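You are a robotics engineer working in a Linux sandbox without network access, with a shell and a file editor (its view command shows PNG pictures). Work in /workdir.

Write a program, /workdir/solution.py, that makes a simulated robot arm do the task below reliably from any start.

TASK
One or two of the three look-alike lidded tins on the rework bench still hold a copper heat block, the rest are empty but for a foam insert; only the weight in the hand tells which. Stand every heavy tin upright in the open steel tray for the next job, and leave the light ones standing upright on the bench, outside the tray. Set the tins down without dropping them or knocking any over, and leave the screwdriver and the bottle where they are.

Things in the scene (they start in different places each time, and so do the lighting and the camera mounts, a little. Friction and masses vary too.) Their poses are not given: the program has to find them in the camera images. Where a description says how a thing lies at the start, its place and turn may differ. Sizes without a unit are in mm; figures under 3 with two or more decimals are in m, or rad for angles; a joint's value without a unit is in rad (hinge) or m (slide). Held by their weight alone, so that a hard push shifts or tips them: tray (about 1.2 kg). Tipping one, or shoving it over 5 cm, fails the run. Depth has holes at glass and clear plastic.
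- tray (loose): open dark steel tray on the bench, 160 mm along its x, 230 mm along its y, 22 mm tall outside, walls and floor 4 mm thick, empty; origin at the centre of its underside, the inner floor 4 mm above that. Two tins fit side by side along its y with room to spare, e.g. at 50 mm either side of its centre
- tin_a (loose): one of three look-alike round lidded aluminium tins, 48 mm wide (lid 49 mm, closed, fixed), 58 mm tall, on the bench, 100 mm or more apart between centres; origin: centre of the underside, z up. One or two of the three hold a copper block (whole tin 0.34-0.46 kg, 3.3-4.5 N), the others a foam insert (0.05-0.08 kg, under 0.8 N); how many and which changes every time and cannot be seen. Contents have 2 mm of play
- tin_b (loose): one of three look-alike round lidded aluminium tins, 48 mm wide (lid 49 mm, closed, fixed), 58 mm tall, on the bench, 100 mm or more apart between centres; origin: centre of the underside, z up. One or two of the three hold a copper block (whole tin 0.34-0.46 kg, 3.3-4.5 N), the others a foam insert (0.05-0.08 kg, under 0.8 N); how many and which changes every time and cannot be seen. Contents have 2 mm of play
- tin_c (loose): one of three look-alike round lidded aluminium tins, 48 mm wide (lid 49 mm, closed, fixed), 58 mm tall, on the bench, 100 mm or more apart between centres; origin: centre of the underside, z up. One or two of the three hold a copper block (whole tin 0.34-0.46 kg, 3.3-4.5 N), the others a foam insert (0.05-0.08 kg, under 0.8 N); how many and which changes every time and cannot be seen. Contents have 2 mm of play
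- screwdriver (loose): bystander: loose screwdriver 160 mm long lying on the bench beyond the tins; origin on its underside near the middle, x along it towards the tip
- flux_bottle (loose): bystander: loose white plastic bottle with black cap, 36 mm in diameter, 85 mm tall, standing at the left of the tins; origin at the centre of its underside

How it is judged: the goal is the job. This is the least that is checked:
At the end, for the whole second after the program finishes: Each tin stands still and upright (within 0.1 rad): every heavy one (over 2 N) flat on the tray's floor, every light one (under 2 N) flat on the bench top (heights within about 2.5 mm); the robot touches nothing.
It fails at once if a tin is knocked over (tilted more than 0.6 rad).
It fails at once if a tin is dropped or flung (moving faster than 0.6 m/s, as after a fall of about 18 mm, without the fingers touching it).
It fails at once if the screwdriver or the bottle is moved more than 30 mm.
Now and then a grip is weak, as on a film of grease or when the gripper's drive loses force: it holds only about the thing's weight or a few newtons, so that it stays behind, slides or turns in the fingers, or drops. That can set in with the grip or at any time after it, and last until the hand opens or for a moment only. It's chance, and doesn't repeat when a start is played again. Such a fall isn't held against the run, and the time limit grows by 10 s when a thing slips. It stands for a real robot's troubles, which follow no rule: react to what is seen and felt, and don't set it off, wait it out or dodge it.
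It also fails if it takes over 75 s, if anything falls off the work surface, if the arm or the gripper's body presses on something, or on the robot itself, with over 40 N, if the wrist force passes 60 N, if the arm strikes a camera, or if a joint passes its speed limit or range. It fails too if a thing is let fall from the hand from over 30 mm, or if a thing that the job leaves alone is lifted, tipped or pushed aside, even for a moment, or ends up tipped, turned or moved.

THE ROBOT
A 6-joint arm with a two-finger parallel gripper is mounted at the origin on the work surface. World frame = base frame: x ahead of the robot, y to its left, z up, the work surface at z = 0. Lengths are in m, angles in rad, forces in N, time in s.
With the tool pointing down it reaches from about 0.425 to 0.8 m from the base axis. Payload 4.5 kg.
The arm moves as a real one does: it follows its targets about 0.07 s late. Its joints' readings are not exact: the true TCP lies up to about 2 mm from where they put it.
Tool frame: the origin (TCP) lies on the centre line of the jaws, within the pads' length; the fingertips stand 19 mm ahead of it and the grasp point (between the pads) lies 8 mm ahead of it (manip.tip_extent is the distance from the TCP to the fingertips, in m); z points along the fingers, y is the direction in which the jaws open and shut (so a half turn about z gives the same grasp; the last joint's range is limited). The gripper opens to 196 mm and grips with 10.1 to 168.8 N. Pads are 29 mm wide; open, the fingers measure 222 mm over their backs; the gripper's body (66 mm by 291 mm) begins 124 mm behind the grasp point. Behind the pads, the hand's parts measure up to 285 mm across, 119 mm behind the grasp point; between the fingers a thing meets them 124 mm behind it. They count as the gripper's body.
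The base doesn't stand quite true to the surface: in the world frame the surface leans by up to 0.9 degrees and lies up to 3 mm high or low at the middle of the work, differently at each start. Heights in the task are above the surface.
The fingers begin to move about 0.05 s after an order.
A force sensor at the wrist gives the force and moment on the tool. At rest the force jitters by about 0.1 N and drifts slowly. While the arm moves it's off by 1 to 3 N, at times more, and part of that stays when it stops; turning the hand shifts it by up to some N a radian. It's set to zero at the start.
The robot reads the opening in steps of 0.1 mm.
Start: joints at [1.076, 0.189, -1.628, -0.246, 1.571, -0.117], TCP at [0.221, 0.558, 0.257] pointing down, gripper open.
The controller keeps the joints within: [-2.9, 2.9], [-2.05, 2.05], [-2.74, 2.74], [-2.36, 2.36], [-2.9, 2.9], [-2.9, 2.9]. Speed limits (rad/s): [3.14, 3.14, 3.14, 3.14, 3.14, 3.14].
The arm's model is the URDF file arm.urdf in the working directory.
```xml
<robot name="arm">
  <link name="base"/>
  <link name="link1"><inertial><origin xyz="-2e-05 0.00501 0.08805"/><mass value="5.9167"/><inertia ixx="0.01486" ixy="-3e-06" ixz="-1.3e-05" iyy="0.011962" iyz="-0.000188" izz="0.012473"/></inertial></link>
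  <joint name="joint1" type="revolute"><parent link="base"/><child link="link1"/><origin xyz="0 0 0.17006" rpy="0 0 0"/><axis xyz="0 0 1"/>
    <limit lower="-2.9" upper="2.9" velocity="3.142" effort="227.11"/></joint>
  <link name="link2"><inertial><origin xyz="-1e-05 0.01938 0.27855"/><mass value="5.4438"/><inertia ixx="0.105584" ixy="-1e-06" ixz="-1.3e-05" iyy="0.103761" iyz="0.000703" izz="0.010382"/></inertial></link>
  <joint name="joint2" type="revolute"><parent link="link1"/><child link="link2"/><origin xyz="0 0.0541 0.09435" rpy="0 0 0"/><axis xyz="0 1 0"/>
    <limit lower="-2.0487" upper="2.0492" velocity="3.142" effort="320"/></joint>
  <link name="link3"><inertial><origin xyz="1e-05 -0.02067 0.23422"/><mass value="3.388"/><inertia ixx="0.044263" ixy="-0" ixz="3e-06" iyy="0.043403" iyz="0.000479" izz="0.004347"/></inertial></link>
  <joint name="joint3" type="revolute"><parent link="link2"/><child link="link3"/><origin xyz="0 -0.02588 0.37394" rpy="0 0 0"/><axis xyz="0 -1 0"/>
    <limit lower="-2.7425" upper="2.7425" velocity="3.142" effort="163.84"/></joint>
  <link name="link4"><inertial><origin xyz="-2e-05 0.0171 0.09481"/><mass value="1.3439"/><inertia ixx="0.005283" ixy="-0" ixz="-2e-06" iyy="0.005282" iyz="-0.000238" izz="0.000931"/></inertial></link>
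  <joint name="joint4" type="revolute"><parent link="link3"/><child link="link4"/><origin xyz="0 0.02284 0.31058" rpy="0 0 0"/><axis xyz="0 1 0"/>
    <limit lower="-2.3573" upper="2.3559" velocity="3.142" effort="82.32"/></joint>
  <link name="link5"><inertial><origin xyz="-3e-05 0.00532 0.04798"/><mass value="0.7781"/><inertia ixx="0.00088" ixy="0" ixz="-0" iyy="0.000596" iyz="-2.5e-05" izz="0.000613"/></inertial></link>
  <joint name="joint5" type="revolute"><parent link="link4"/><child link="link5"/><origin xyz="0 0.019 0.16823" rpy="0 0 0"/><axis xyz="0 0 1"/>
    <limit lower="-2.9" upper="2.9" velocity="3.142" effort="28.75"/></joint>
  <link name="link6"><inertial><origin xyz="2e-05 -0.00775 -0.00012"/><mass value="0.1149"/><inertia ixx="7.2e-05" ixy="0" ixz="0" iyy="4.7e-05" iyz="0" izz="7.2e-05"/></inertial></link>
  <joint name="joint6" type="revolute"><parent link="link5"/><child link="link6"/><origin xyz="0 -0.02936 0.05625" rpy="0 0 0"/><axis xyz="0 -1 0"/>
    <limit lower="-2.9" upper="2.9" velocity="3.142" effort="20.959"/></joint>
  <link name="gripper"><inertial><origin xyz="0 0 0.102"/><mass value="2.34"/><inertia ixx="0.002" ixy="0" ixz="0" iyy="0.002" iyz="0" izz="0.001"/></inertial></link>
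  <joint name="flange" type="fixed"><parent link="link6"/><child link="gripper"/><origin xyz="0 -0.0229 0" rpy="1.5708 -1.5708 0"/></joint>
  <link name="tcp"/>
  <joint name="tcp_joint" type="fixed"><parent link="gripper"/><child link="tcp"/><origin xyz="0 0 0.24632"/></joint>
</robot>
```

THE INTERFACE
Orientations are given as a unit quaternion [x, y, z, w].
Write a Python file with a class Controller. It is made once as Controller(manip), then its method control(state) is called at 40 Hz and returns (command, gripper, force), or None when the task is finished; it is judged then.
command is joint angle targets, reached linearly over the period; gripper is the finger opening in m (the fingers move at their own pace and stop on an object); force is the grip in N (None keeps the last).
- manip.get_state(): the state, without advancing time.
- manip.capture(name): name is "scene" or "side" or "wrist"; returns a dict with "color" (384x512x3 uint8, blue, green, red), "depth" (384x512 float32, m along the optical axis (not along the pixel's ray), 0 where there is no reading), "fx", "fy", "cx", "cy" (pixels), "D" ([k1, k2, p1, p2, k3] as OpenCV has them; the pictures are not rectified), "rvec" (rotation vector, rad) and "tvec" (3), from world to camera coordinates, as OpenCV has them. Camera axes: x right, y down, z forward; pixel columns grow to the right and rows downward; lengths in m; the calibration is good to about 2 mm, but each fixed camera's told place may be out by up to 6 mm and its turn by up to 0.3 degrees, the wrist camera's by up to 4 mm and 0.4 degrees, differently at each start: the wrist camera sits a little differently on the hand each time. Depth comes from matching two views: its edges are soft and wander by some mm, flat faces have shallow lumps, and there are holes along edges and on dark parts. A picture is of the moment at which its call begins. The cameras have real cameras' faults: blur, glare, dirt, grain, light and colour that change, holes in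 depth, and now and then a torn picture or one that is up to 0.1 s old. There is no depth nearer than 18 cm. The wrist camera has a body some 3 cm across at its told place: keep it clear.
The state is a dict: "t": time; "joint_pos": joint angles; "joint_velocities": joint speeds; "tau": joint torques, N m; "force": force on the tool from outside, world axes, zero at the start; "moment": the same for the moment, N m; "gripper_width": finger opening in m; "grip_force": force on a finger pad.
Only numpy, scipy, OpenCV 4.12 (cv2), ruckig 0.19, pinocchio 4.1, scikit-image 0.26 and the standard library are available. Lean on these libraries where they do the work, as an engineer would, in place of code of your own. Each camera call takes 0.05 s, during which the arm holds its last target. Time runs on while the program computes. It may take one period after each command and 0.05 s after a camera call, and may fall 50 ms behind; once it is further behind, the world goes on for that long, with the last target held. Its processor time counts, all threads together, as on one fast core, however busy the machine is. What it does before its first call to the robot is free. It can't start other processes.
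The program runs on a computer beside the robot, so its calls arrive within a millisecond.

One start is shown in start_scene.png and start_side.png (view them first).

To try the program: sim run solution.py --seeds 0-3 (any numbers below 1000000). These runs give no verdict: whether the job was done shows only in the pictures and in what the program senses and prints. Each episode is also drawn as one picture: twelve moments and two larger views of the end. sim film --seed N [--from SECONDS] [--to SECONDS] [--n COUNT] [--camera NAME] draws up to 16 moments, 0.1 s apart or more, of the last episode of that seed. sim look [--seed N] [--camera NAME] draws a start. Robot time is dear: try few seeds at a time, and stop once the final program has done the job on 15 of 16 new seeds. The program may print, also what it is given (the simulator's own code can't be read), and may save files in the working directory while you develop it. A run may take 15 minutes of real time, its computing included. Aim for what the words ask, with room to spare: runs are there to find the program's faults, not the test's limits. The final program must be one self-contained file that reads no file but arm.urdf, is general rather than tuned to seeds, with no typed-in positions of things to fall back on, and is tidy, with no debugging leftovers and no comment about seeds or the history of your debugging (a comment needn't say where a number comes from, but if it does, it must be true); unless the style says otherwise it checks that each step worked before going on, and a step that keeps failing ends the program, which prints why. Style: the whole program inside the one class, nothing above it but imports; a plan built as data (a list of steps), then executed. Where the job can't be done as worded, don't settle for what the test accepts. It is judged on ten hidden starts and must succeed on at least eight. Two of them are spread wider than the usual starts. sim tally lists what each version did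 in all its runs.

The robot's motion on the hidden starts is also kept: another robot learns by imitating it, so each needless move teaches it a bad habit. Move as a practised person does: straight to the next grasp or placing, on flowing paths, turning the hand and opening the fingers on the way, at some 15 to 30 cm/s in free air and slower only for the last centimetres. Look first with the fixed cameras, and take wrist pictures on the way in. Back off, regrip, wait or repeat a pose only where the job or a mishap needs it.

View /workdir/start_scene.png

View /workdir/start_side.png

```bash
cd /workdir; ls -la; cat arm.urdf | head -50; sim --help; sim run --help; nproc
```

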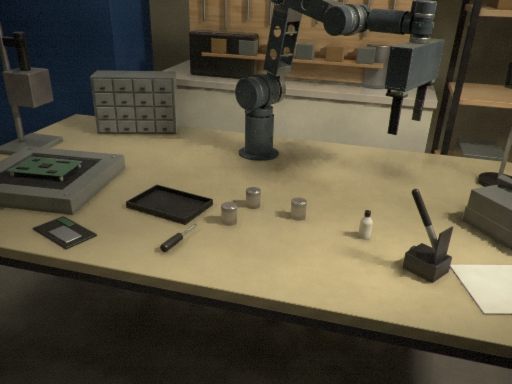

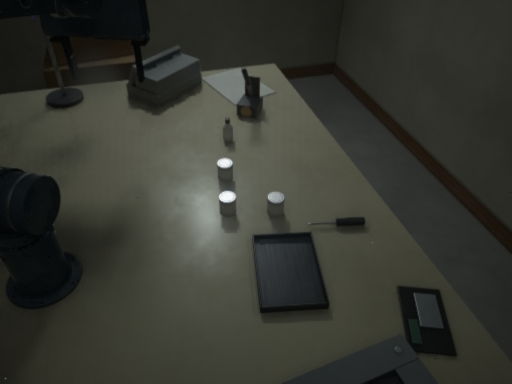

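```text
total 444
drwxr-xr-x  3 agent agent   4096 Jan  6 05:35 .
drwxr-xr-x 23 root  root    4096 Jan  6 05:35 ..
-rw-r--r--  1 agent agent   3059 Jan  1  1970 arm.urdf
drwxr-xr-x  2 agent agent   4096 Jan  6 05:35 pics
-rw-r--r--  1 agent agent 266162 Jan  1  1970 start_scene.png
-rw-r--r--  1 agent agent 169561 Jan  1  1970 start_side.png
<robot name="arm">
  <link name="base"/>
  <link name="link1"><inertial><origin xyz="-2e-05 0.00501 0.08805"/><mass value="5.9167"/><inertia ixx="0.01486" ixy="-3e-06" ixz="-1.3e-05" iyy="0.011962" iyz="-0.000188" izz="0.012473"/></inertial></link>
  <joint name="joint1" type="revolute"><parent link="base"/><child link="link1"/><origin xyz="0 0 0.17006" rpy="0 0 0"/><axis xyz="0 0 1"/>
    <limit lower="-2.9" upper="2.9" velocity="3.142" effort="227.11"/></joint>
  <link name="link2"><inertial><origin xyz="-1e-05 0.01938 0.27855"/><mass value="5.4438"/><inertia ixx="0.105584" ixy="-1e-06" ixz="-1.3e-05" iyy="0.103761" iyz="0.000703" izz="0.010382"/></inertial></link>
  <joint name="joint2" type="revolute"><parent link="link1"/><child link="link2"/><origin xyz="0 0.0541 0.09435" rpy="0 0 0"/><axis xyz="0 1 0"/>
    <limit lower="-2.0487" upper="2.0492" velocity="3.142" effort="320"/></joint>
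  <link name="link3"><inertial><origin xyz="1e-05 -0.02067 0.23422"/><mass value="3.388"/><inertia ixx="0.044263" ixy="-0" ixz="3e-06" iyy="0.043403" iyz="0.000479" izz="0.004347"/></inertial></link>
  <joint name="joint3" type="revolute"><parent link="link2"/><child link="link3"/><origin xyz="0 -0.02588 0.37394" rpy="0 0 0"/><axis xyz="0 -1 0"/>
    <limit lower="-2.7425" upper="2.7425" velocity="3.142" effort="163.84"/></joint>
  <link name="link4"><inertial><origin xyz="-2e-05 0.0171 0.09481"/><mass value="1.3439"/><inertia ixx="0.005283" ixy="-0" ixz="-2e-06" iyy="0.005282" iyz="-0.000238" izz="0.000931"/></inertial></link>
  <joint name="joint4" type="revolute"><parent link="link3"/><child link="link4"/><origin xyz="0 0.02284 0.31058" rpy="0 0 0"/><axis xyz="0 1 0"/>
    <limit lower="-2.3573" upper="2.3559" velocity="3.142" effort="82.32"/></joint>
  <link name="link5"><inertial><origin xyz="-3e-05 0.00532 0.04798"/><mass value="0.7781"/><inertia ixx="0.00088" ixy="0" ixz="-0" iyy="0.000596" iyz="-2.5e-05" izz="0.000613"/></inertial></link>
  <joint name="joint5" type="revolute"><parent link="link4"/><child link="link5"/><origin xyz="0 0.019 0.16823" rpy="0 0 0"/><axis xyz="0 0 1"/>
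    <limit lower="-2.9" upper="2.9" velocity="3.142" effort="28.75"/></joint>
  <link name="link6"><inertial><origin xyz="2e-05 -0.00775 -0.00012"/><mass value="0.1149"/><inertia ixx="7.2e-05" ixy="0" ixz="0" iyy="4.7e-05" iyz="0" izz="7.2e-05"/></inertial></link>
  <joint name="joint6" type="revolute"><parent link="link5"/><child link="link6"/><origin xyz="0 -0.02936 0.05625" rpy="0 0 0"/><axis xyz="0 -1 0"/>
    <limit lower="-2.9" upper="2.9" velocity="3.142" effort="20.959"/></joint>
  <link name="gripper"><inertial><origin xyz="0 0 0.102"/><mass value="2.34"/><inertia ixx="0.002" ixy="0" ixz="0" iyy="0.002" iyz="0" izz="0.001"/></inertial></link>
  <joint name="flange" type="fixed"><parent link="link6"/><child link="gripper"/><origin xyz="0 -0.0229 0" rpy="1.5708 -1.5708 0"/></joint>
  <link name="tcp"/>
  <joint name="tcp_joint" type="fixed"><parent link="gripper"/><child link="tcp"/><origin xyz="0 0 0.24632"/></joint>
</robot>usage: sim [-h] {run,look,film,tally} ...

positional arguments:
  {run,look,film,tally}

options:
  -h, --help            show this help message and exit
usage: sim run [-h] [--seeds SEEDS] [--film] program

positional arguments:
  program

options:
  -h, --help     show this help message and exit
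  --seeds SEEDS
  --film
4
```

```bash
cd /workdir; mkdir -p data; sim look --help; sim film --help; cat > grab.py <<'E'
import numpy as np, pickle, time
class Controller:
    def __init__(s, manip):
        s.m=manip
        d={n:[manip.capture(n) for _ in range(3)] for n in("scene","side","wrist")}
        d['state']=manip.get_state()
        print(d['state'], manip.tip_extent, [a for a in dir(manip) if a[0]!='_'])
        for n in("scene","side","wrist"):
            print(n,{k:v for k,v in d[n][0].items() if k not in('color','depth')})
        pickle.dump(d,open('data/g_%d.pkl'%(time.time()*1000),'wb'))
    def control(s,st): return None
E
sim run grab.py --seeds 0-7; ls data pics; sim tally
```

```text
usage: sim look [-h] [--seed SEED] [--camera CAMERA]

options:
  -h, --help       show this help message and exit
  --seed SEED
  --camera CAMERA
usage: sim film [-h] [--seed SEED] [--from START] [--to STOP] [--n N]
                [--camera CAMERA]

options:
  -h, --help       show this help message and exit
  --seed SEED
  --from START
  --to STOP
  --n N
  --camera CAMERA
seed 0: ran (1.75 s)
  peaks (forces smoothed over 0.04 s; joint_speed as a share of its limit): {'wrist_N': 0.05, 'joint_speed': 0.0}
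  printed:
    {'t': 0.45, 'joint_pos': array([ 1.07600252,  0.18880181, -1.6279917 , -0.24561826,  1.57080566,
           -0.11700069]), 'joint_velocities': array([-4.41070572e-04,  5.69613749e-05,  1.64955045e-03,  9.55856371e-04,
           -3.97939537e-04,  1.42332262e-04]), 'tau': array([-1.08507868e-01, -4.31743694e+01,  3.13108861e+01, -8.18021037e+00,
           -4.18074176e-02, -5.83633234e-03]), 'force': array([ 0.14181688, -0.07437579,  0.06283999]), 'moment': array([ 0.00251771,  0.00092426, -0.00775664]), 'grip_force': 0.0, 'gripper_width': 0.19653099999999998} 0.019 ['PlanningError', 'capture', 'get_state', 'tip_extent']
    scene {'fx': 473.4933333333333, 'fy': 473.4933333333333, 'cx': 251.12666666666664, 'cy': 210.38, 'D': array([0.0107, 0.    , 0.    , 0.    , 0.    ]), 'rvec': array([ 1.35393392,  1.82713275, -1.0644807 ]), 'tvec': array([ 0.03481811, -0.25792509,  2.00453393])}
    side {'fx': 428.312, 'fy': 428.312, 'cx': 255.5, 'cy': 191.5, 'D': array([0., 0., 0., 0., 0.]), 'rvec': array([ 2.22957838, -0.3716633 ,  0.18096202]), 'tvec': array([-0.52582113,  0.22076943,  1.02686382])}
    wrist {'fx': 341.29066666666665, 'fy': 341.08799999999997, 'cx': 255.5, 'cy': 191.5, 'D': array([-0.05839,  0.055  ,  0.     ,  0.     ,  0.     ]), 'rvec': array([-2.86328648,  0.54831592,  0.06432326]), 'tvec': array([0.01083631, 0.55525827, 0.62649432])}
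seed 1: ran (1.75 s)
  peaks (forces smoothed over 0.04 s; joint_speed as a share of its limit): {'wrist_N': 0.03, 'joint_speed': 0.0}
  printed:
    {'t': 0.45, 'joint_pos': array([ 1.07600357,  0.188802  , -1.62877361, -0.24561863,  1.57080614,
           -0.11699489]), 'joint_velocities': array([7.85532480e-05, 6.96822401e-04, 1.80682393e-04, 7.61359538e-04,
           4.40788616e-04, 4.57175646e-04]), 'tau': array([-4.61267156e-01, -4.26827508e+01,  2.92773854e+01, -8.22287703e+00,
           -5.70108964e-02,  5.72398795e-03]), 'force': array([-0.04224882,  0.02803669,  0.21172172]), 'moment': array([-0.00788525,  0.00318649, -0.0016555 ]), 'grip_force': 0.0, 'gripper_width': 0.19653099999999998} 0.019 ['PlanningError', 'capture', 'get_state', 'tip_extent']
    scene {'fx': 473.4933333333333, 'fy': 473.4933333333333, 'cx': 251.12666666666664, 'cy': 210.38, 'D': array([0.0107, 0.    , 0.    , 0.    , 0.    ]), 'rvec': array([ 1.35717003,  1.78563755, -1.08014925]), 'tvec': array([ 0.01578945, -0.25570695,  1.99052909])}
    side {'fx': 428.312, 'fy': 428.312, 'cx': 255.5, 'cy': 191.5, 'D': array([0., 0., 0., 0., 0.]), 'rvec': array([ 2.24373692, -0.41992158,  0.14843424]), 'tvec': array([-0.51171004,  0.25122105,  1.03226566])}
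    wrist {'fx': 341.29066666666665, 'fy': 341.08799999999997, 'cx': 255.5, 'cy': 191.5, 'D': array([-0.05839,  0.055  ,  0.     ,  0.     ,  0.     ]), 'rvec': array([-2.86255771,  0.54815522,  0.06465315]), 'tvec': array([0.01089597, 0.55477115, 0.62643218])}
seed 2: ran (1.75 s)
  peaks (forces smoothed over 0.04 s; joint_speed as a share of its limit): {'wrist_N': 0.04, 'joint_speed': 0.0}
  printed:
    {'t': 0.45, 'joint_pos': array([ 1.07600377,  0.1888031 , -1.62877397, -0.24562486,  1.5708059 ,
           -0.11699751]), 'joint_velocities': array([-0.00085655,  0.00045327,  0.00030009, -0.00050493,  0.00024821,
            0.00073479]), 'tau': array([-3.28311880e-02, -4.32872120e+01,  2.91328970e+01, -8.17824249e+00,
           -3.29996901e-02,  4.68385488e-04]), 'force': array([ 0.06322347,  0.06611974, -0.1335226 ]), 'moment': array([ 0.00237988, -0.0002472 , -0.00755733]), 'grip_force': 0.0, 'gripper_width': 0.19653099999999998} 0.019 ['PlanningError', 'capture', 'get_state', 'tip_extent']
    scene {'fx': 473.4933333333333, 'fy': 473.4933333333333, 'cx': 251.12666666666664, 'cy': 210.38, 'D': array([0.0107, 0.    , 0.    , 0.    , 0.    ]), 'rvec': array([ 1.37418741,  1.82231777, -1.08996616]), 'tvec': array([ 0.05436015, -0.27419849,  2.01394146])}
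    side {'fx': 428.312, 'fy': 428.312, 'cx': 255.5, 'cy': 191.5, 'D': array([0., 0., 0., 0., 0.]), 'rvec': array([ 2.25397978, -0.39504957,  0.19412707]), 'tvec': array([-0.53208057,  0.22881504,  1.03235147])}
    wrist {'fx': 341.29066666666665, 'fy': 341.08799999999997, 'cx': 255.5, 'cy': 191.5, 'D': array([-0.05839,  0.055  ,  0.     ,  0.     ,  0.     ]), 'rvec': array([-2.8625618 ,  0.54816346,  0.06464632]), 'tvec': array([0.01089961, 0.55478046, 0.62642696])}
seed 3: ran (1.75 s)
  peaks (forces smoothed over 0.04 s; joint_speed as a share of its limit): {'wrist_N': 0.03, 'joint_speed': 0.0}
  printed:
    {'t': 0.45, 'joint_pos': array([ 1.07599578,  0.1892905 , -1.62876839, -0.2456245 ,  1.57079781,
           -0.11699832]), 'joint_velocities': array([ 0.00028159,  0.00054462, -0.00067936,  0.0001311 , -0.00057229,
           -0.00034869]), 'tau': array([ 5.00201039e-01, -3.77417210e+01,  2.91150594e+01, -8.15249567e+00,
            6.94304707e-03,  2.53004073e-04]), 'force': array([-0.12749725,  0.06363165, -0.10581216]), 'moment': array([-0.00055532, -0.00195757, -0.00147029]), 'grip_force': 0.0, 'gripper_width': 0.19653099999999998} 0.019 ['PlanningError', 'capture', 'get_state', 'tip_extent']
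    scene {'fx': 473.4933333333333, 'fy': 473.4933333333333, 'cx': 251.12666666666664, 'cy': 210.38, 'D': array([0.0107, 0.    , 0.    , 0.    , 0.    ]), 'rvec': array([ 1.38037317,  1.82961869, -1.07488567]), 'tvec': array([ 0.05310448, -0.28210934,  2.00588707])}
    side {'fx': 428.312, 'fy': 428.312, 'cx': 255.5, 'cy': 191.5, 'D': array([0., 0., 0., 0., 0.]), 'rvec': array([ 2.23585148, -0.38005054,  0.20965163]), 'tvec': array([-0.51105004,  0.21774357,  1.00112107])}
    wrist {'fx': 341.29066666666665, 'fy': 341.08799999999997, 'cx': 255.5, 'cy': 191.5, 'D': array([-0.05839,  0.055  ,  0.     ,  0.     ,  0.     ]), 'rvec': array([-2.86210635,  0.54807756,  0.06484003]), 'tvec': array([0.01090612, 0.55465404, 0.62640507])}
seed 4: ran (1.75 s)
  peaks (forces smoothed over 0.04 s; joint_speed as a share of its limit): {'wrist_N': 0.03, 'joint_speed': 0.0}
  printed:
    {'t': 0.45, 'joint_pos': array([ 1.07600264,  0.18880156, -1.62877465, -0.24562379,  1.57080636,
           -0.11700407]), 'joint_velocities': array([-0.00034794,  0.00113664, -0.00050844, -0.00016858, -0.00024058,
            0.00040498]), 'tau': array([-3.02135166e-01, -4.26974783e+01,  2.92852426e+01, -8.21664451e+00,
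           -4.78102022e-02, -4.32816136e-03]), 'force': array([0.15815509, 0.02716553, 0.20140616]), 'moment': array([0.0016159 , 0.00126908, 0.00125939]), 'grip_force': 0.0, 'gripper_width': 0.19653099999999998} 0.019 ['PlanningError', 'capture', 'get_state', 'tip_extent']
    scene {'fx': 473.4933333333333, 'fy': 473.4933333333333, 'cx': 251.12666666666664, 'cy': 210.38, 'D': array([0.0107, 0.    , 0.    , 0.    , 0.    ]), 'rvec': array([ 1.36224279,  1.79042196, -1.10399551]), 'tvec': array([ 0.01463087, -0.23173162,  2.02404659])}
    side {'fx': 428.312, 'fy': 428.312, 'cx': 255.5, 'cy': 191.5, 'D': array([0., 0., 0., 0., 0.]), 'rvec': array([ 2.26104501, -0.33646663,  0.1435251 ]), 'tvec': array([-0.51245785,  0.21676667,  1.07679266])}
    wrist {'fx': 341.29066666666665, 'fy': 341.08799999999997, 'cx': 255.5, 'cy': 191.5, 'D': array([-0.05839,  0.055  ,  0.     ,  0.     ,  0.     ]), 'rvec': array([-2.86255836,  0.54815807,  0.06465021]), 'tvec': array([0.01089284, 0.55477035, 0.62643172])}
seed 5: ran (1.75 s)
  peaks (forces smoothed over 0.04 s; joint_speed as a share of its limit): {'wrist_N': 0.03, 'joint_speed': 0.0}
  printed:
    {'t': 0.45, 'joint_pos': array([ 1.07600102,  0.18880204, -1.62876914, -0.24562242,  1.57080523,
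           -0.11700221]), 'joint_velocities': array([-0.00071849, -0.00060492, -0.00141352,  0.00040859,  0.00109057,
           -0.00052445]), 'tau': array([-1.55752239e-01, -4.33109168e+01,  2.91328981e+01, -8.15655968e+00,
           -3.79234964e-02, -1.69113393e-03]), 'force': array([-0.15611413, -0.02491291,  0.04744669]), 'moment': array([ 0.00372975, -0.00144486,  0.00421622]), 'grip_force': 0.0, 'gripper_width': 0.19653099999999998} 0.019 ['PlanningError', 'capture', 'get_state', 'tip_extent']
    scene {'fx': 473.4933333333333, 'fy': 473.4933333333333, 'cx': 251.12666666666664, 'cy': 210.38, 'D': array([0.0107, 0.    , 0.    , 0.    , 0.    ]), 'rvec': array([ 1.32735953,  1.82950043, -1.0635918 ]), 'tvec': array([ 0.05900344, -0.25094182,  2.00100335])}
    side {'fx': 428.312, 'fy': 428.312, 'cx': 255.5, 'cy': 191.5, 'D': array([0., 0., 0., 0., 0.]), 'rvec': array([ 2.21346294, -0.41858438,  0.16632711]), 'tvec': array([-0.50274468,  0.25850443,  1.02946384])}
    wrist {'fx': 341.29066666666665, 'fy': 341.08799999999997, 'cx': 255.5, 'cy': 191.5, 'D': array([-0.05839,  0.055  ,  0.     ,  0.     ,  0.     ]), 'rvec': array([-2.86256274,  0.54816189,  0.06464814]), 'tvec': array([0.01090022, 0.55478036, 0.62642894])}
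seed 6: ran (1.75 s)
  peaks (forces smoothed over 0.04 s; joint_speed as a share of its limit): {'wrist_N': 0.04, 'joint_speed': 0.0}
  printed:
    {'t': 0.45, 'joint_pos': array([ 1.07600689,  0.1892807 , -1.62800557, -0.24561798,  1.5708083 ,
           -0.1169987 ]), 'joint_velocities': array([-5.52400656e-04,  2.58335073e-04, -8.23842285e-04,  2.92323970e-04,
           -3.33015003e-05, -2.36980030e-04]), 'tau': array([-4.33890343e-01, -3.72811826e+01,  3.13941278e+01, -8.21430539e+00,
           -5.95619434e-02, -7.96357058e-03]), 'force': array([-0.0932792 , -0.07390829,  0.13987213]), 'moment': array([-0.00305015,  0.00024984,  0.00604679]), 'grip_force': 0.0, 'gripper_width': 0.19653099999999998} 0.019 ['PlanningError', 'capture', 'get_state', 'tip_extent']
    scene {'fx': 473.4933333333333, 'fy': 473.4933333333333, 'cx': 251.12666666666664, 'cy': 210.38, 'D': array([0.0107, 0.    , 0.    , 0.    , 0.    ]), 'rvec': array([ 1.36028906,  1.80747881, -1.07703194]), 'tvec': array([ 0.02651367, -0.255454  ,  2.00472433])}
    side {'fx': 428.312, 'fy': 428.312, 'cx': 255.5, 'cy': 191.5, 'D': array([0., 0., 0., 0., 0.]), 'rvec': array([ 2.24106372, -0.33577978,  0.17741682]), 'tvec': array([-0.52337254,  0.22263033,  1.0433742 ])}
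    wrist {'fx': 341.29066666666665, 'fy': 341.08799999999997, 'cx': 255.5, 'cy': 191.5, 'D': array([-0.05839,  0.055  ,  0.     ,  0.     ,  0.     ]), 'rvec': array([-2.86283078,  0.54821339,  0.06453181]), 'tvec': array([0.01085476, 0.55512956, 0.62646294])}
seed 7: ran (1.75 s)
  peaks (forces smoothed over 0.04 s; joint_speed as a share of its limit): {'wrist_N': 0.04, 'joint_speed': 0.0}
  printed:
    {'t': 0.45, 'joint_pos': array([ 1.07599685,  0.18880225, -1.62877123, -0.24562408,  1.57080354,
           -0.11700367]), 'joint_velocities': array([ 2.69379648e-04,  5.77079300e-05, -2.10044865e-05,  9.97579790e-05,
            6.59582820e-04,  3.04402846e-04]), 'tau': array([ 1.04728400e-01, -4.34055435e+01,  2.91030383e+01, -8.14758980e+00,
           -2.57439976e-02,  6.47761381e-03]), 'force': array([ 0.09691775,  0.1089707 , -0.09583084]), 'moment': array([ 0.00605631,  0.00188102, -0.00430164]), 'grip_force': 0.0, 'gripper_width': 0.19653099999999998} 0.019 ['PlanningError', 'capture', 'get_state', 'tip_extent']
    scene {'fx': 473.4933333333333, 'fy': 473.4933333333333, 'cx': 251.12666666666664, 'cy': 210.38, 'D': array([0.0107, 0.    , 0.    , 0.    , 0.    ]), 'rvec': array([ 1.38200121,  1.80361085, -1.08960033]), 'tvec': array([ 0.04369246, -0.25828419,  1.97868325])}
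    side {'fx': 428.312, 'fy': 428.312, 'cx': 255.5, 'cy': 191.5, 'D': array([0., 0., 0., 0., 0.]), 'rvec': array([ 2.22715753, -0.39885427,  0.16097568]), 'tvec': array([-0.49411645,  0.23085949,  1.05024264])}
    wrist {'fx': 341.29066666666665, 'fy': 341.08799999999997, 'cx': 255.5, 'cy': 191.5, 'D': array([-0.05839,  0.055  ,  0.     ,  0.     ,  0.     ]), 'rvec': array([-2.86256237,  0.54816694,  0.06464359]), 'tvec': array([0.01089075, 0.55477467, 0.62643135])}
8 run
data:
g_1799214351607.pkl
g_1799214351669.pkl
g_1799214351725.pkl
g_1799214351846.pkl
g_1799214356259.pkl
g_1799214356516.pkl
g_1799214356758.pkl
g_1799214356958.pkl

pics:
version 1, grab.py: 8 runs, on seeds 0-7; peak wrist force 0 N, highest fall 0 mm, largest shift of a thing to be left alone 0 mm
The program as it stands hasn't run.
```

```bash
cd /workdir; cat > viz.py <<'E'
import numpy as np, pickle, glob, cv2
def cloud(c):
    K=np.array([[c['fx'],0,c['cx']],[0,c['fy'],c['cy']],[0,0,1]])
    u,v=np.meshgrid(np.arange(512.),np.arange(384.))
    r=cv2.undistortPoints(np.stack([u,v],-1).reshape(-1,1,2),K,c['D']).reshape(384,512,2)
    P=np.dstack([r,np.ones((384,512))])*c['depth'][...,None]
    R=cv2.Rodrigues(c['rvec'])[0]
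    return (P-c['tvec'])@R, -R.T@c['tvec']
def ortho(c,z=0,res=.002):
    K=np.array([[c['fx'],0,c['cx']],[0,c['fy'],c['cy']],[0,0,1]])
    x,y=np.meshgrid(np.arange(.25,.95,res),np.arange(.5,-.55,-res))
    p=cv2.projectPoints(np.stack([x,y,x*0+z],-1).reshape(-1,3),c['rvec'],c['tvec'],K,c['D'])[0].reshape(*x.shape,2).astype('f4')
    return cv2.remap(c['color'],p,None,cv2.INTER_LINEAR)
if __name__=='__main__':
    F=sorted(glob.glob('data/g_*'))
    d=pickle.load(open(F[0],'rb'))
    rows=[]
    for n in('scene','side','wrist'):
        c=d[n][0];P,o=cloud(c);print(n,o)
        h=cv2.applyColorMap(np.clip((P[...,2]+.02)/.1*255,0,255).astype('u1'),cv2.COLORMAP_TURBO);h[c['depth']==0]=0
        rows.append(np.hstack([c['color'],h]))
    cv2.imwrite('a.png',cv2.resize(np.vstack(rows),None,fx=1.5,fy=1.5,interpolation=0))
    ims=[ortho(pickle.load(open(f,'rb'))['side'][0],.02) for f in F]
    cv2.imwrite('b.png',np.vstack([np.hstack(ims[:4]),np.hstack(ims[4:8])]))
    import pinocchio as pin
    m=pin.buildModelFromUrdf('arm.urdf');D=m.createData();pin.framesForwardKinematics(m,D,d['state']['joint_pos']);T=D.oMf[m.getFrameId('tcp')]
    print(T); R=cv2.Rodrigues(c['rvec'])[0]; print(T.rotation.T@(o-T.translation)); print(T.rotation.T@R.T)
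E
python3 viz.py
```

View /workdir/a.png

View /workdir/b.png

```text
scene [1.82419801 0.47932027 0.74063648]
side [ 0.24778058 -0.76443193  0.81552218]
wrist [0.24277567 0.63887611 0.48274284]
  R =
    0.368881     0.929476 -0.000782567
    0.929475    -0.368882  -0.00143954
  -0.0016267 -0.000196356    -0.999999
  p = 0.221112 0.557334 0.256709

[ 0.08341473 -0.00998751 -0.22616818]
[[-6.99691493e-04 -9.73794299e-01 -2.27429493e-01]
 [ 9.99999539e-01 -5.31908378e-04 -7.99024886e-04]
 [ 6.57114226e-04 -2.27429947e-01  9.73794222e-01]]
```

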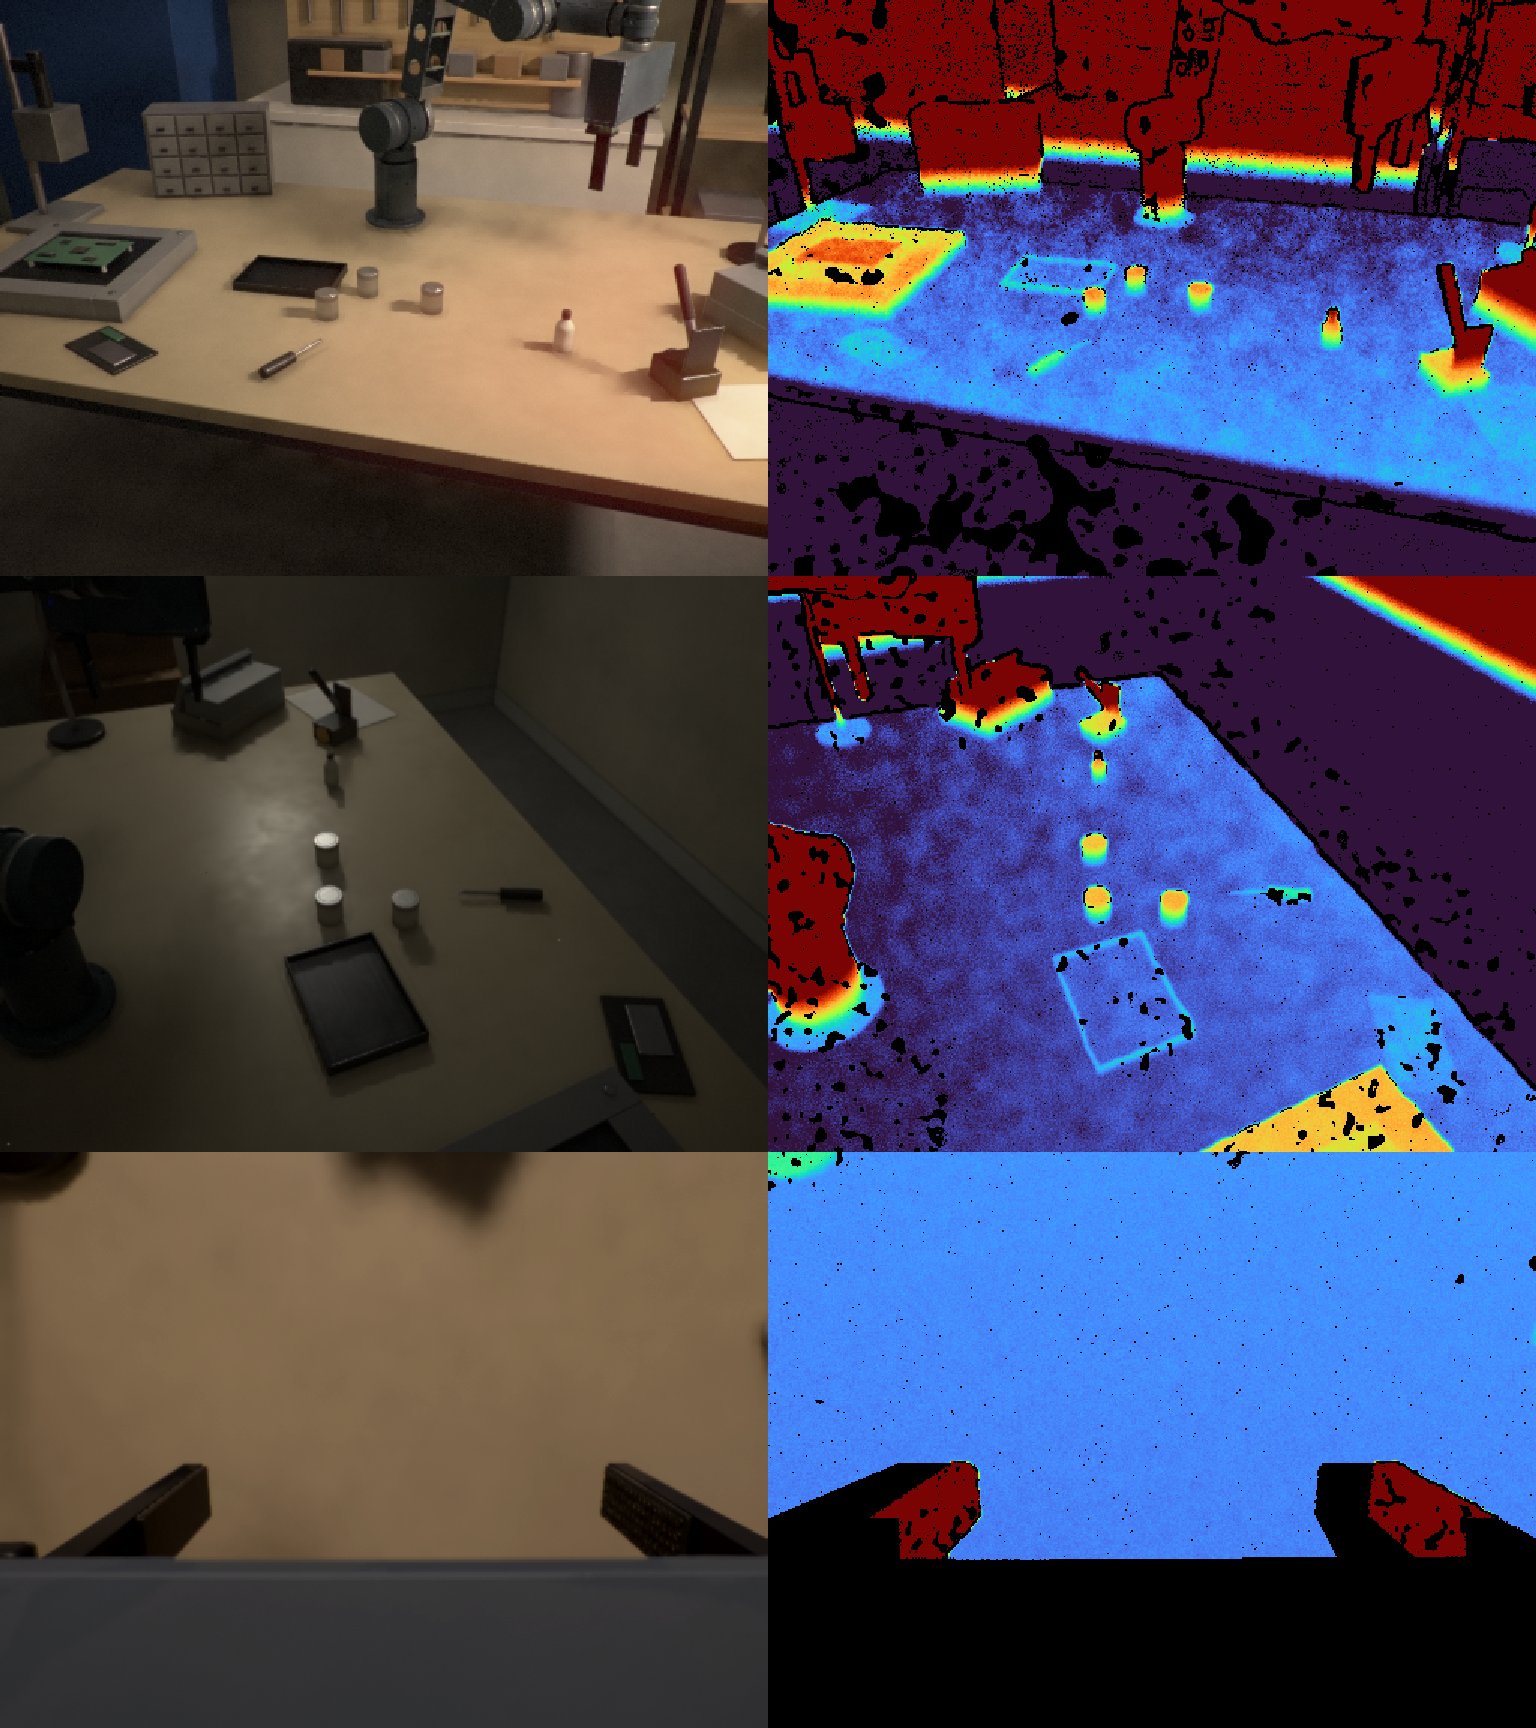

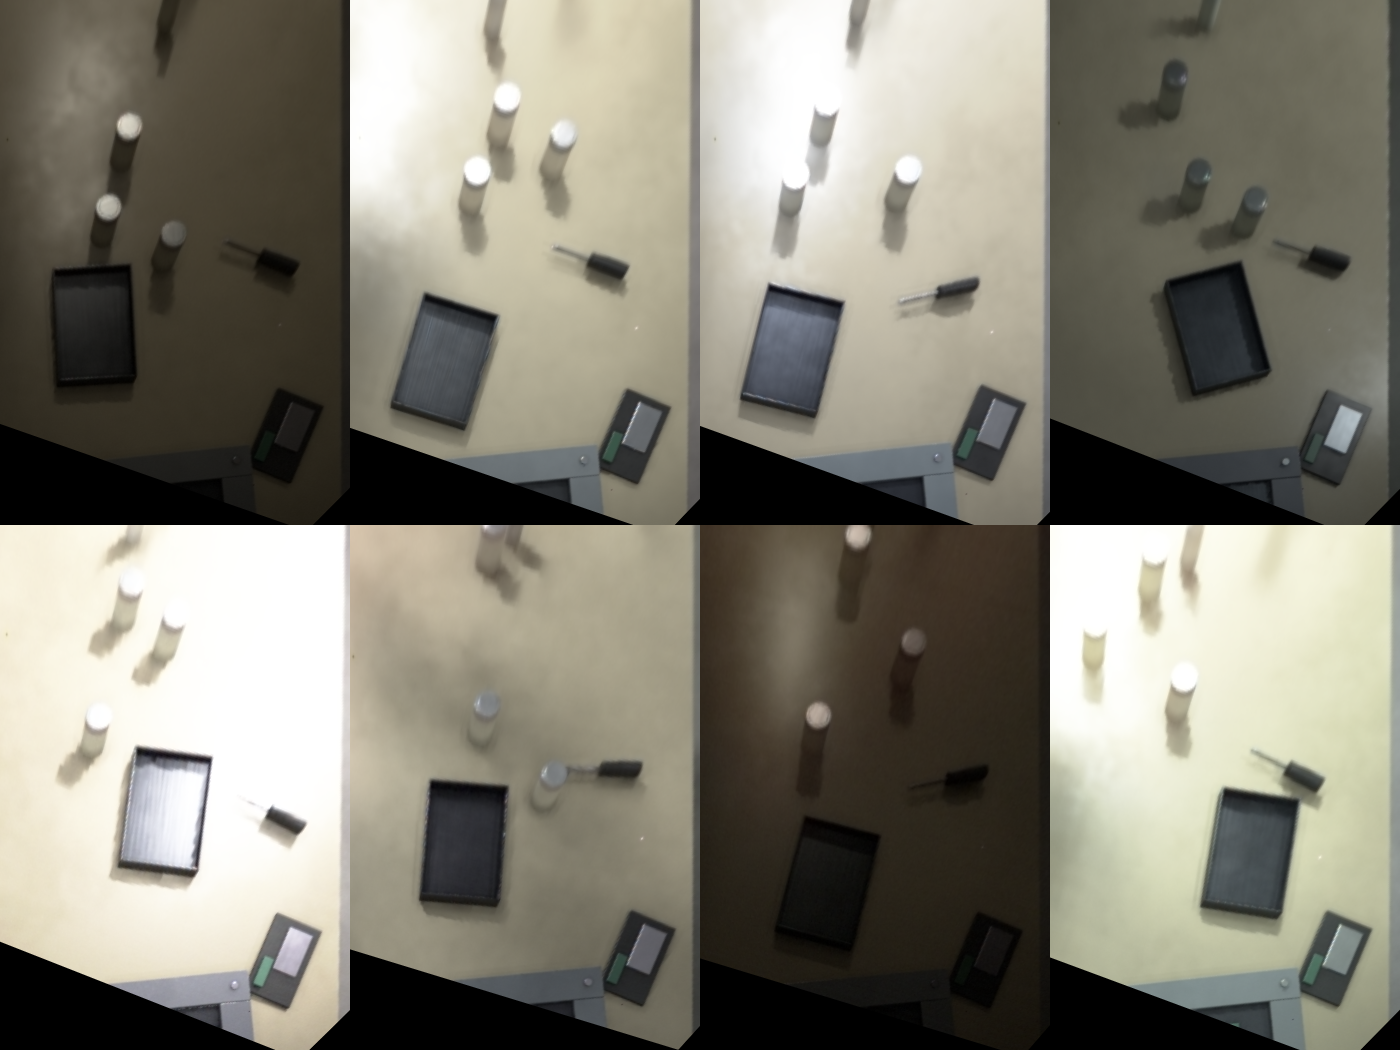

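```bash
cd /workdir; cat > viz2.py <<'E'
from viz import *
import pinocchio as pin
F=sorted(glob.glob('data/g_*'))
def hm(cs):
    P=np.vstack([cloud(c)[0][c['depth']>0] for c in cs])
    P=P[(P[:,0]>.15)&(P[:,0]<.95)&(P[:,1]>-.6)&(P[:,1]<.8)]
    A=np.c_[P[:,:2],np.ones(len(P))];k=np.zeros(3)
    for t in(.03,.012,.006):
        m=abs(P[:,2]-A@k)<t;k=np.linalg.lstsq(A[m],P[m,2],rcond=None)[0]
    h=P[:,2]-A@k;print(k.round(4),round(k@[.55,.05,1],4),h[m].std().round(4),end='  |  ')
    H=np.full((350,200),-1.);np.maximum.at(H,(((.8-P[:,1])/.004).astype(int),((P[:,0]-.15)/.004).astype(int)),h)
    im=cv2.applyColorMap(np.clip((H+.01)/.11*255,0,255).astype('u1'),cv2.COLORMAP_TURBO);im[H<-.5]=0
    return im
r1=[];r2=[];w=[]
m=pin.buildModelFromUrdf('arm.urdf');D=m.createData()
for f in F:
    d=pickle.load(open(f,'rb'));r1.append(hm(d['side']));r2.append(hm(d['scene']));print()
    pin.framesForwardKinematics(m,D,d['state']['joint_pos']);T=D.oMf[m.getFrameId('tcp')]
    for c in d['wrist']:
        P=(cloud(c)[0][c['depth']>0]-T.translation)@T.rotation
        o=[]
        for s in(1,-1):
            Q=P[(P[:,2]<.03)&(P[:,1]*s>0)]
            Z=Q[(Q[:,2]>-.02)&(Q[:,2]<.012)]
            o+=[len(Z),np.percentile(Z[:,0]*1e3,[3,97]).round(1),np.median(Z[:,1]*1e3).round(1),np.percentile(Q[:,2]*1e3,98).round(1)]
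        print('    ',*o)
    w.append(cv2.resize((255*(c['color'][185:280]/255)**.6).astype('u1'),None,fx=1.5,fy=1.5))
cv2.imwrite('a.png',np.vstack([np.hstack(r1),np.hstack(r2)]))
cv2.imwrite('b.png',np.hstack([np.vstack(w[:4]),np.vstack(w[4:])]))
E
python3 viz2.py
```

View /workdir/a.png

View /workdir/b.png

```text
[ 0.0152 -0.0012 -0.0183] -0.01 0.0022  |  [ 0.0156  0.0019 -0.0147] -0.006 0.0025  |  
     875 [-10.9  15.5] 99.5 13.1 733 [-9.9 15.6] -97.6 13.0
     973 [-10.9  15.4] 99.5 12.9 725 [-11.3  15.6] -97.5 12.8
     1003 [-10.7  15.5] 99.4 12.8 842 [-10.6  15.7] -97.5 13.4
[-0.0051  0.01    0.0052] 0.0029 0.0023  |  [-0.0052  0.0118  0.0134] 0.0111 0.0025  |  
     1090 [-12.8  13.1] 100.4 13.5 909 [-13.6  13.1] -96.4 12.2
     1071 [-13.   13.4] 100.4 13.8 911 [-13.2  13.1] -96.5 12.0
     1090 [-12.9  13.4] 100.5 13.6 897 [-13.5  13.1] -96.6 12.9
[ 0.0074  0.0117 -0.0041] 0.0005 0.0023  |  [ 0.0016  0.0148 -0.0088] -0.0072 0.0025  |  
     969 [-13.9  12.2] 100.2 14.4 904 [-13.   13.2] -96.3 14.1
     1035 [-13.9  12.5] 100.3 14.5 900 [-13.1  13.2] -96.5 13.8
     1025 [-14.   12.2] 100.2 14.5 886 [-13.8  13.1] -96.4 14.3
[-0.0145 -0.002   0.0031] -0.0049 0.0023  |  [-0.0127  0.0018 -0.0004] -0.0073 0.0024  |  
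     896 [-12.3  13.8] 97.0 14.6 907 [-13.1  13.3] -100.4 14.1
     968 [-12.1  13.7] 97.1 14.0 859 [-12.1  13.4] -100.3 14.5
     902 [-12.6  13.8] 97.0 14.0 829 [-13.6  13.5] -100.2 13.9
[0.0013 0.0152 0.0001] 0.0015 0.0023  |  [-0.0035  0.0105  0.0029] 0.0015 0.0025  |  
     916 [-8.5 17.6] 100.5 16.1 854 [-7.6 18.5] -96.5 16.2
     894 [-8.6 17.8] 100.5 15.8 881 [-7.3 18.4] -96.6 15.2
     935 [-8.3 17.9] 100.6 15.8 903 [-7.5 18.5] -96.4 14.9
[-0.0069  0.0017  0.0089] 0.0052 0.0023  |  [-0.0092  0.0022  0.0084] 0.0035 0.0025  |  
     1017 [-11.2  15.1] 100.6 11.9 860 [-12.1  15.2] -96.3 11.6
     1057 [-11.3  15.3] 100.7 11.9 849 [-12.6  15.3] -96.3 12.1
     1008 [-11.4  15.1] 100.8 11.9 856 [-12.   15.1] -96.3 12.0
[-0.0107 -0.0005  0.008 ] 0.0021 0.0023  |  [-0.0116 -0.0019  0.0163] 0.0098 0.0025  |  
     994 [-9.9 16.5] 99.4 16.8 839 [-9.9 16.2] -97.3 16.2
     1006 [-9.9 16.4] 99.3 16.8 795 [-9.8 16.3] -97.4 16.5
     1030 [-9.7 16.5] 99.3 17.2 833 [-10.3  16.3] -97.2 16.0
[ 0.008   0.0118 -0.0022] 0.0028 0.0022  |  [0.0027 0.0129 0.0007] 0.0028 0.0024  |  
     909 [-10.6  15.2] 98.3 12.5 843 [-11.9  14.7] -98.2 14.0
     909 [-10.4  15.2] 98.4 12.6 832 [-12.1  14.6] -98.1 13.3
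     959 [-10.5  15.3] 98.3 12.3 838 [-11.7  14.9] -98.2 14.2
```

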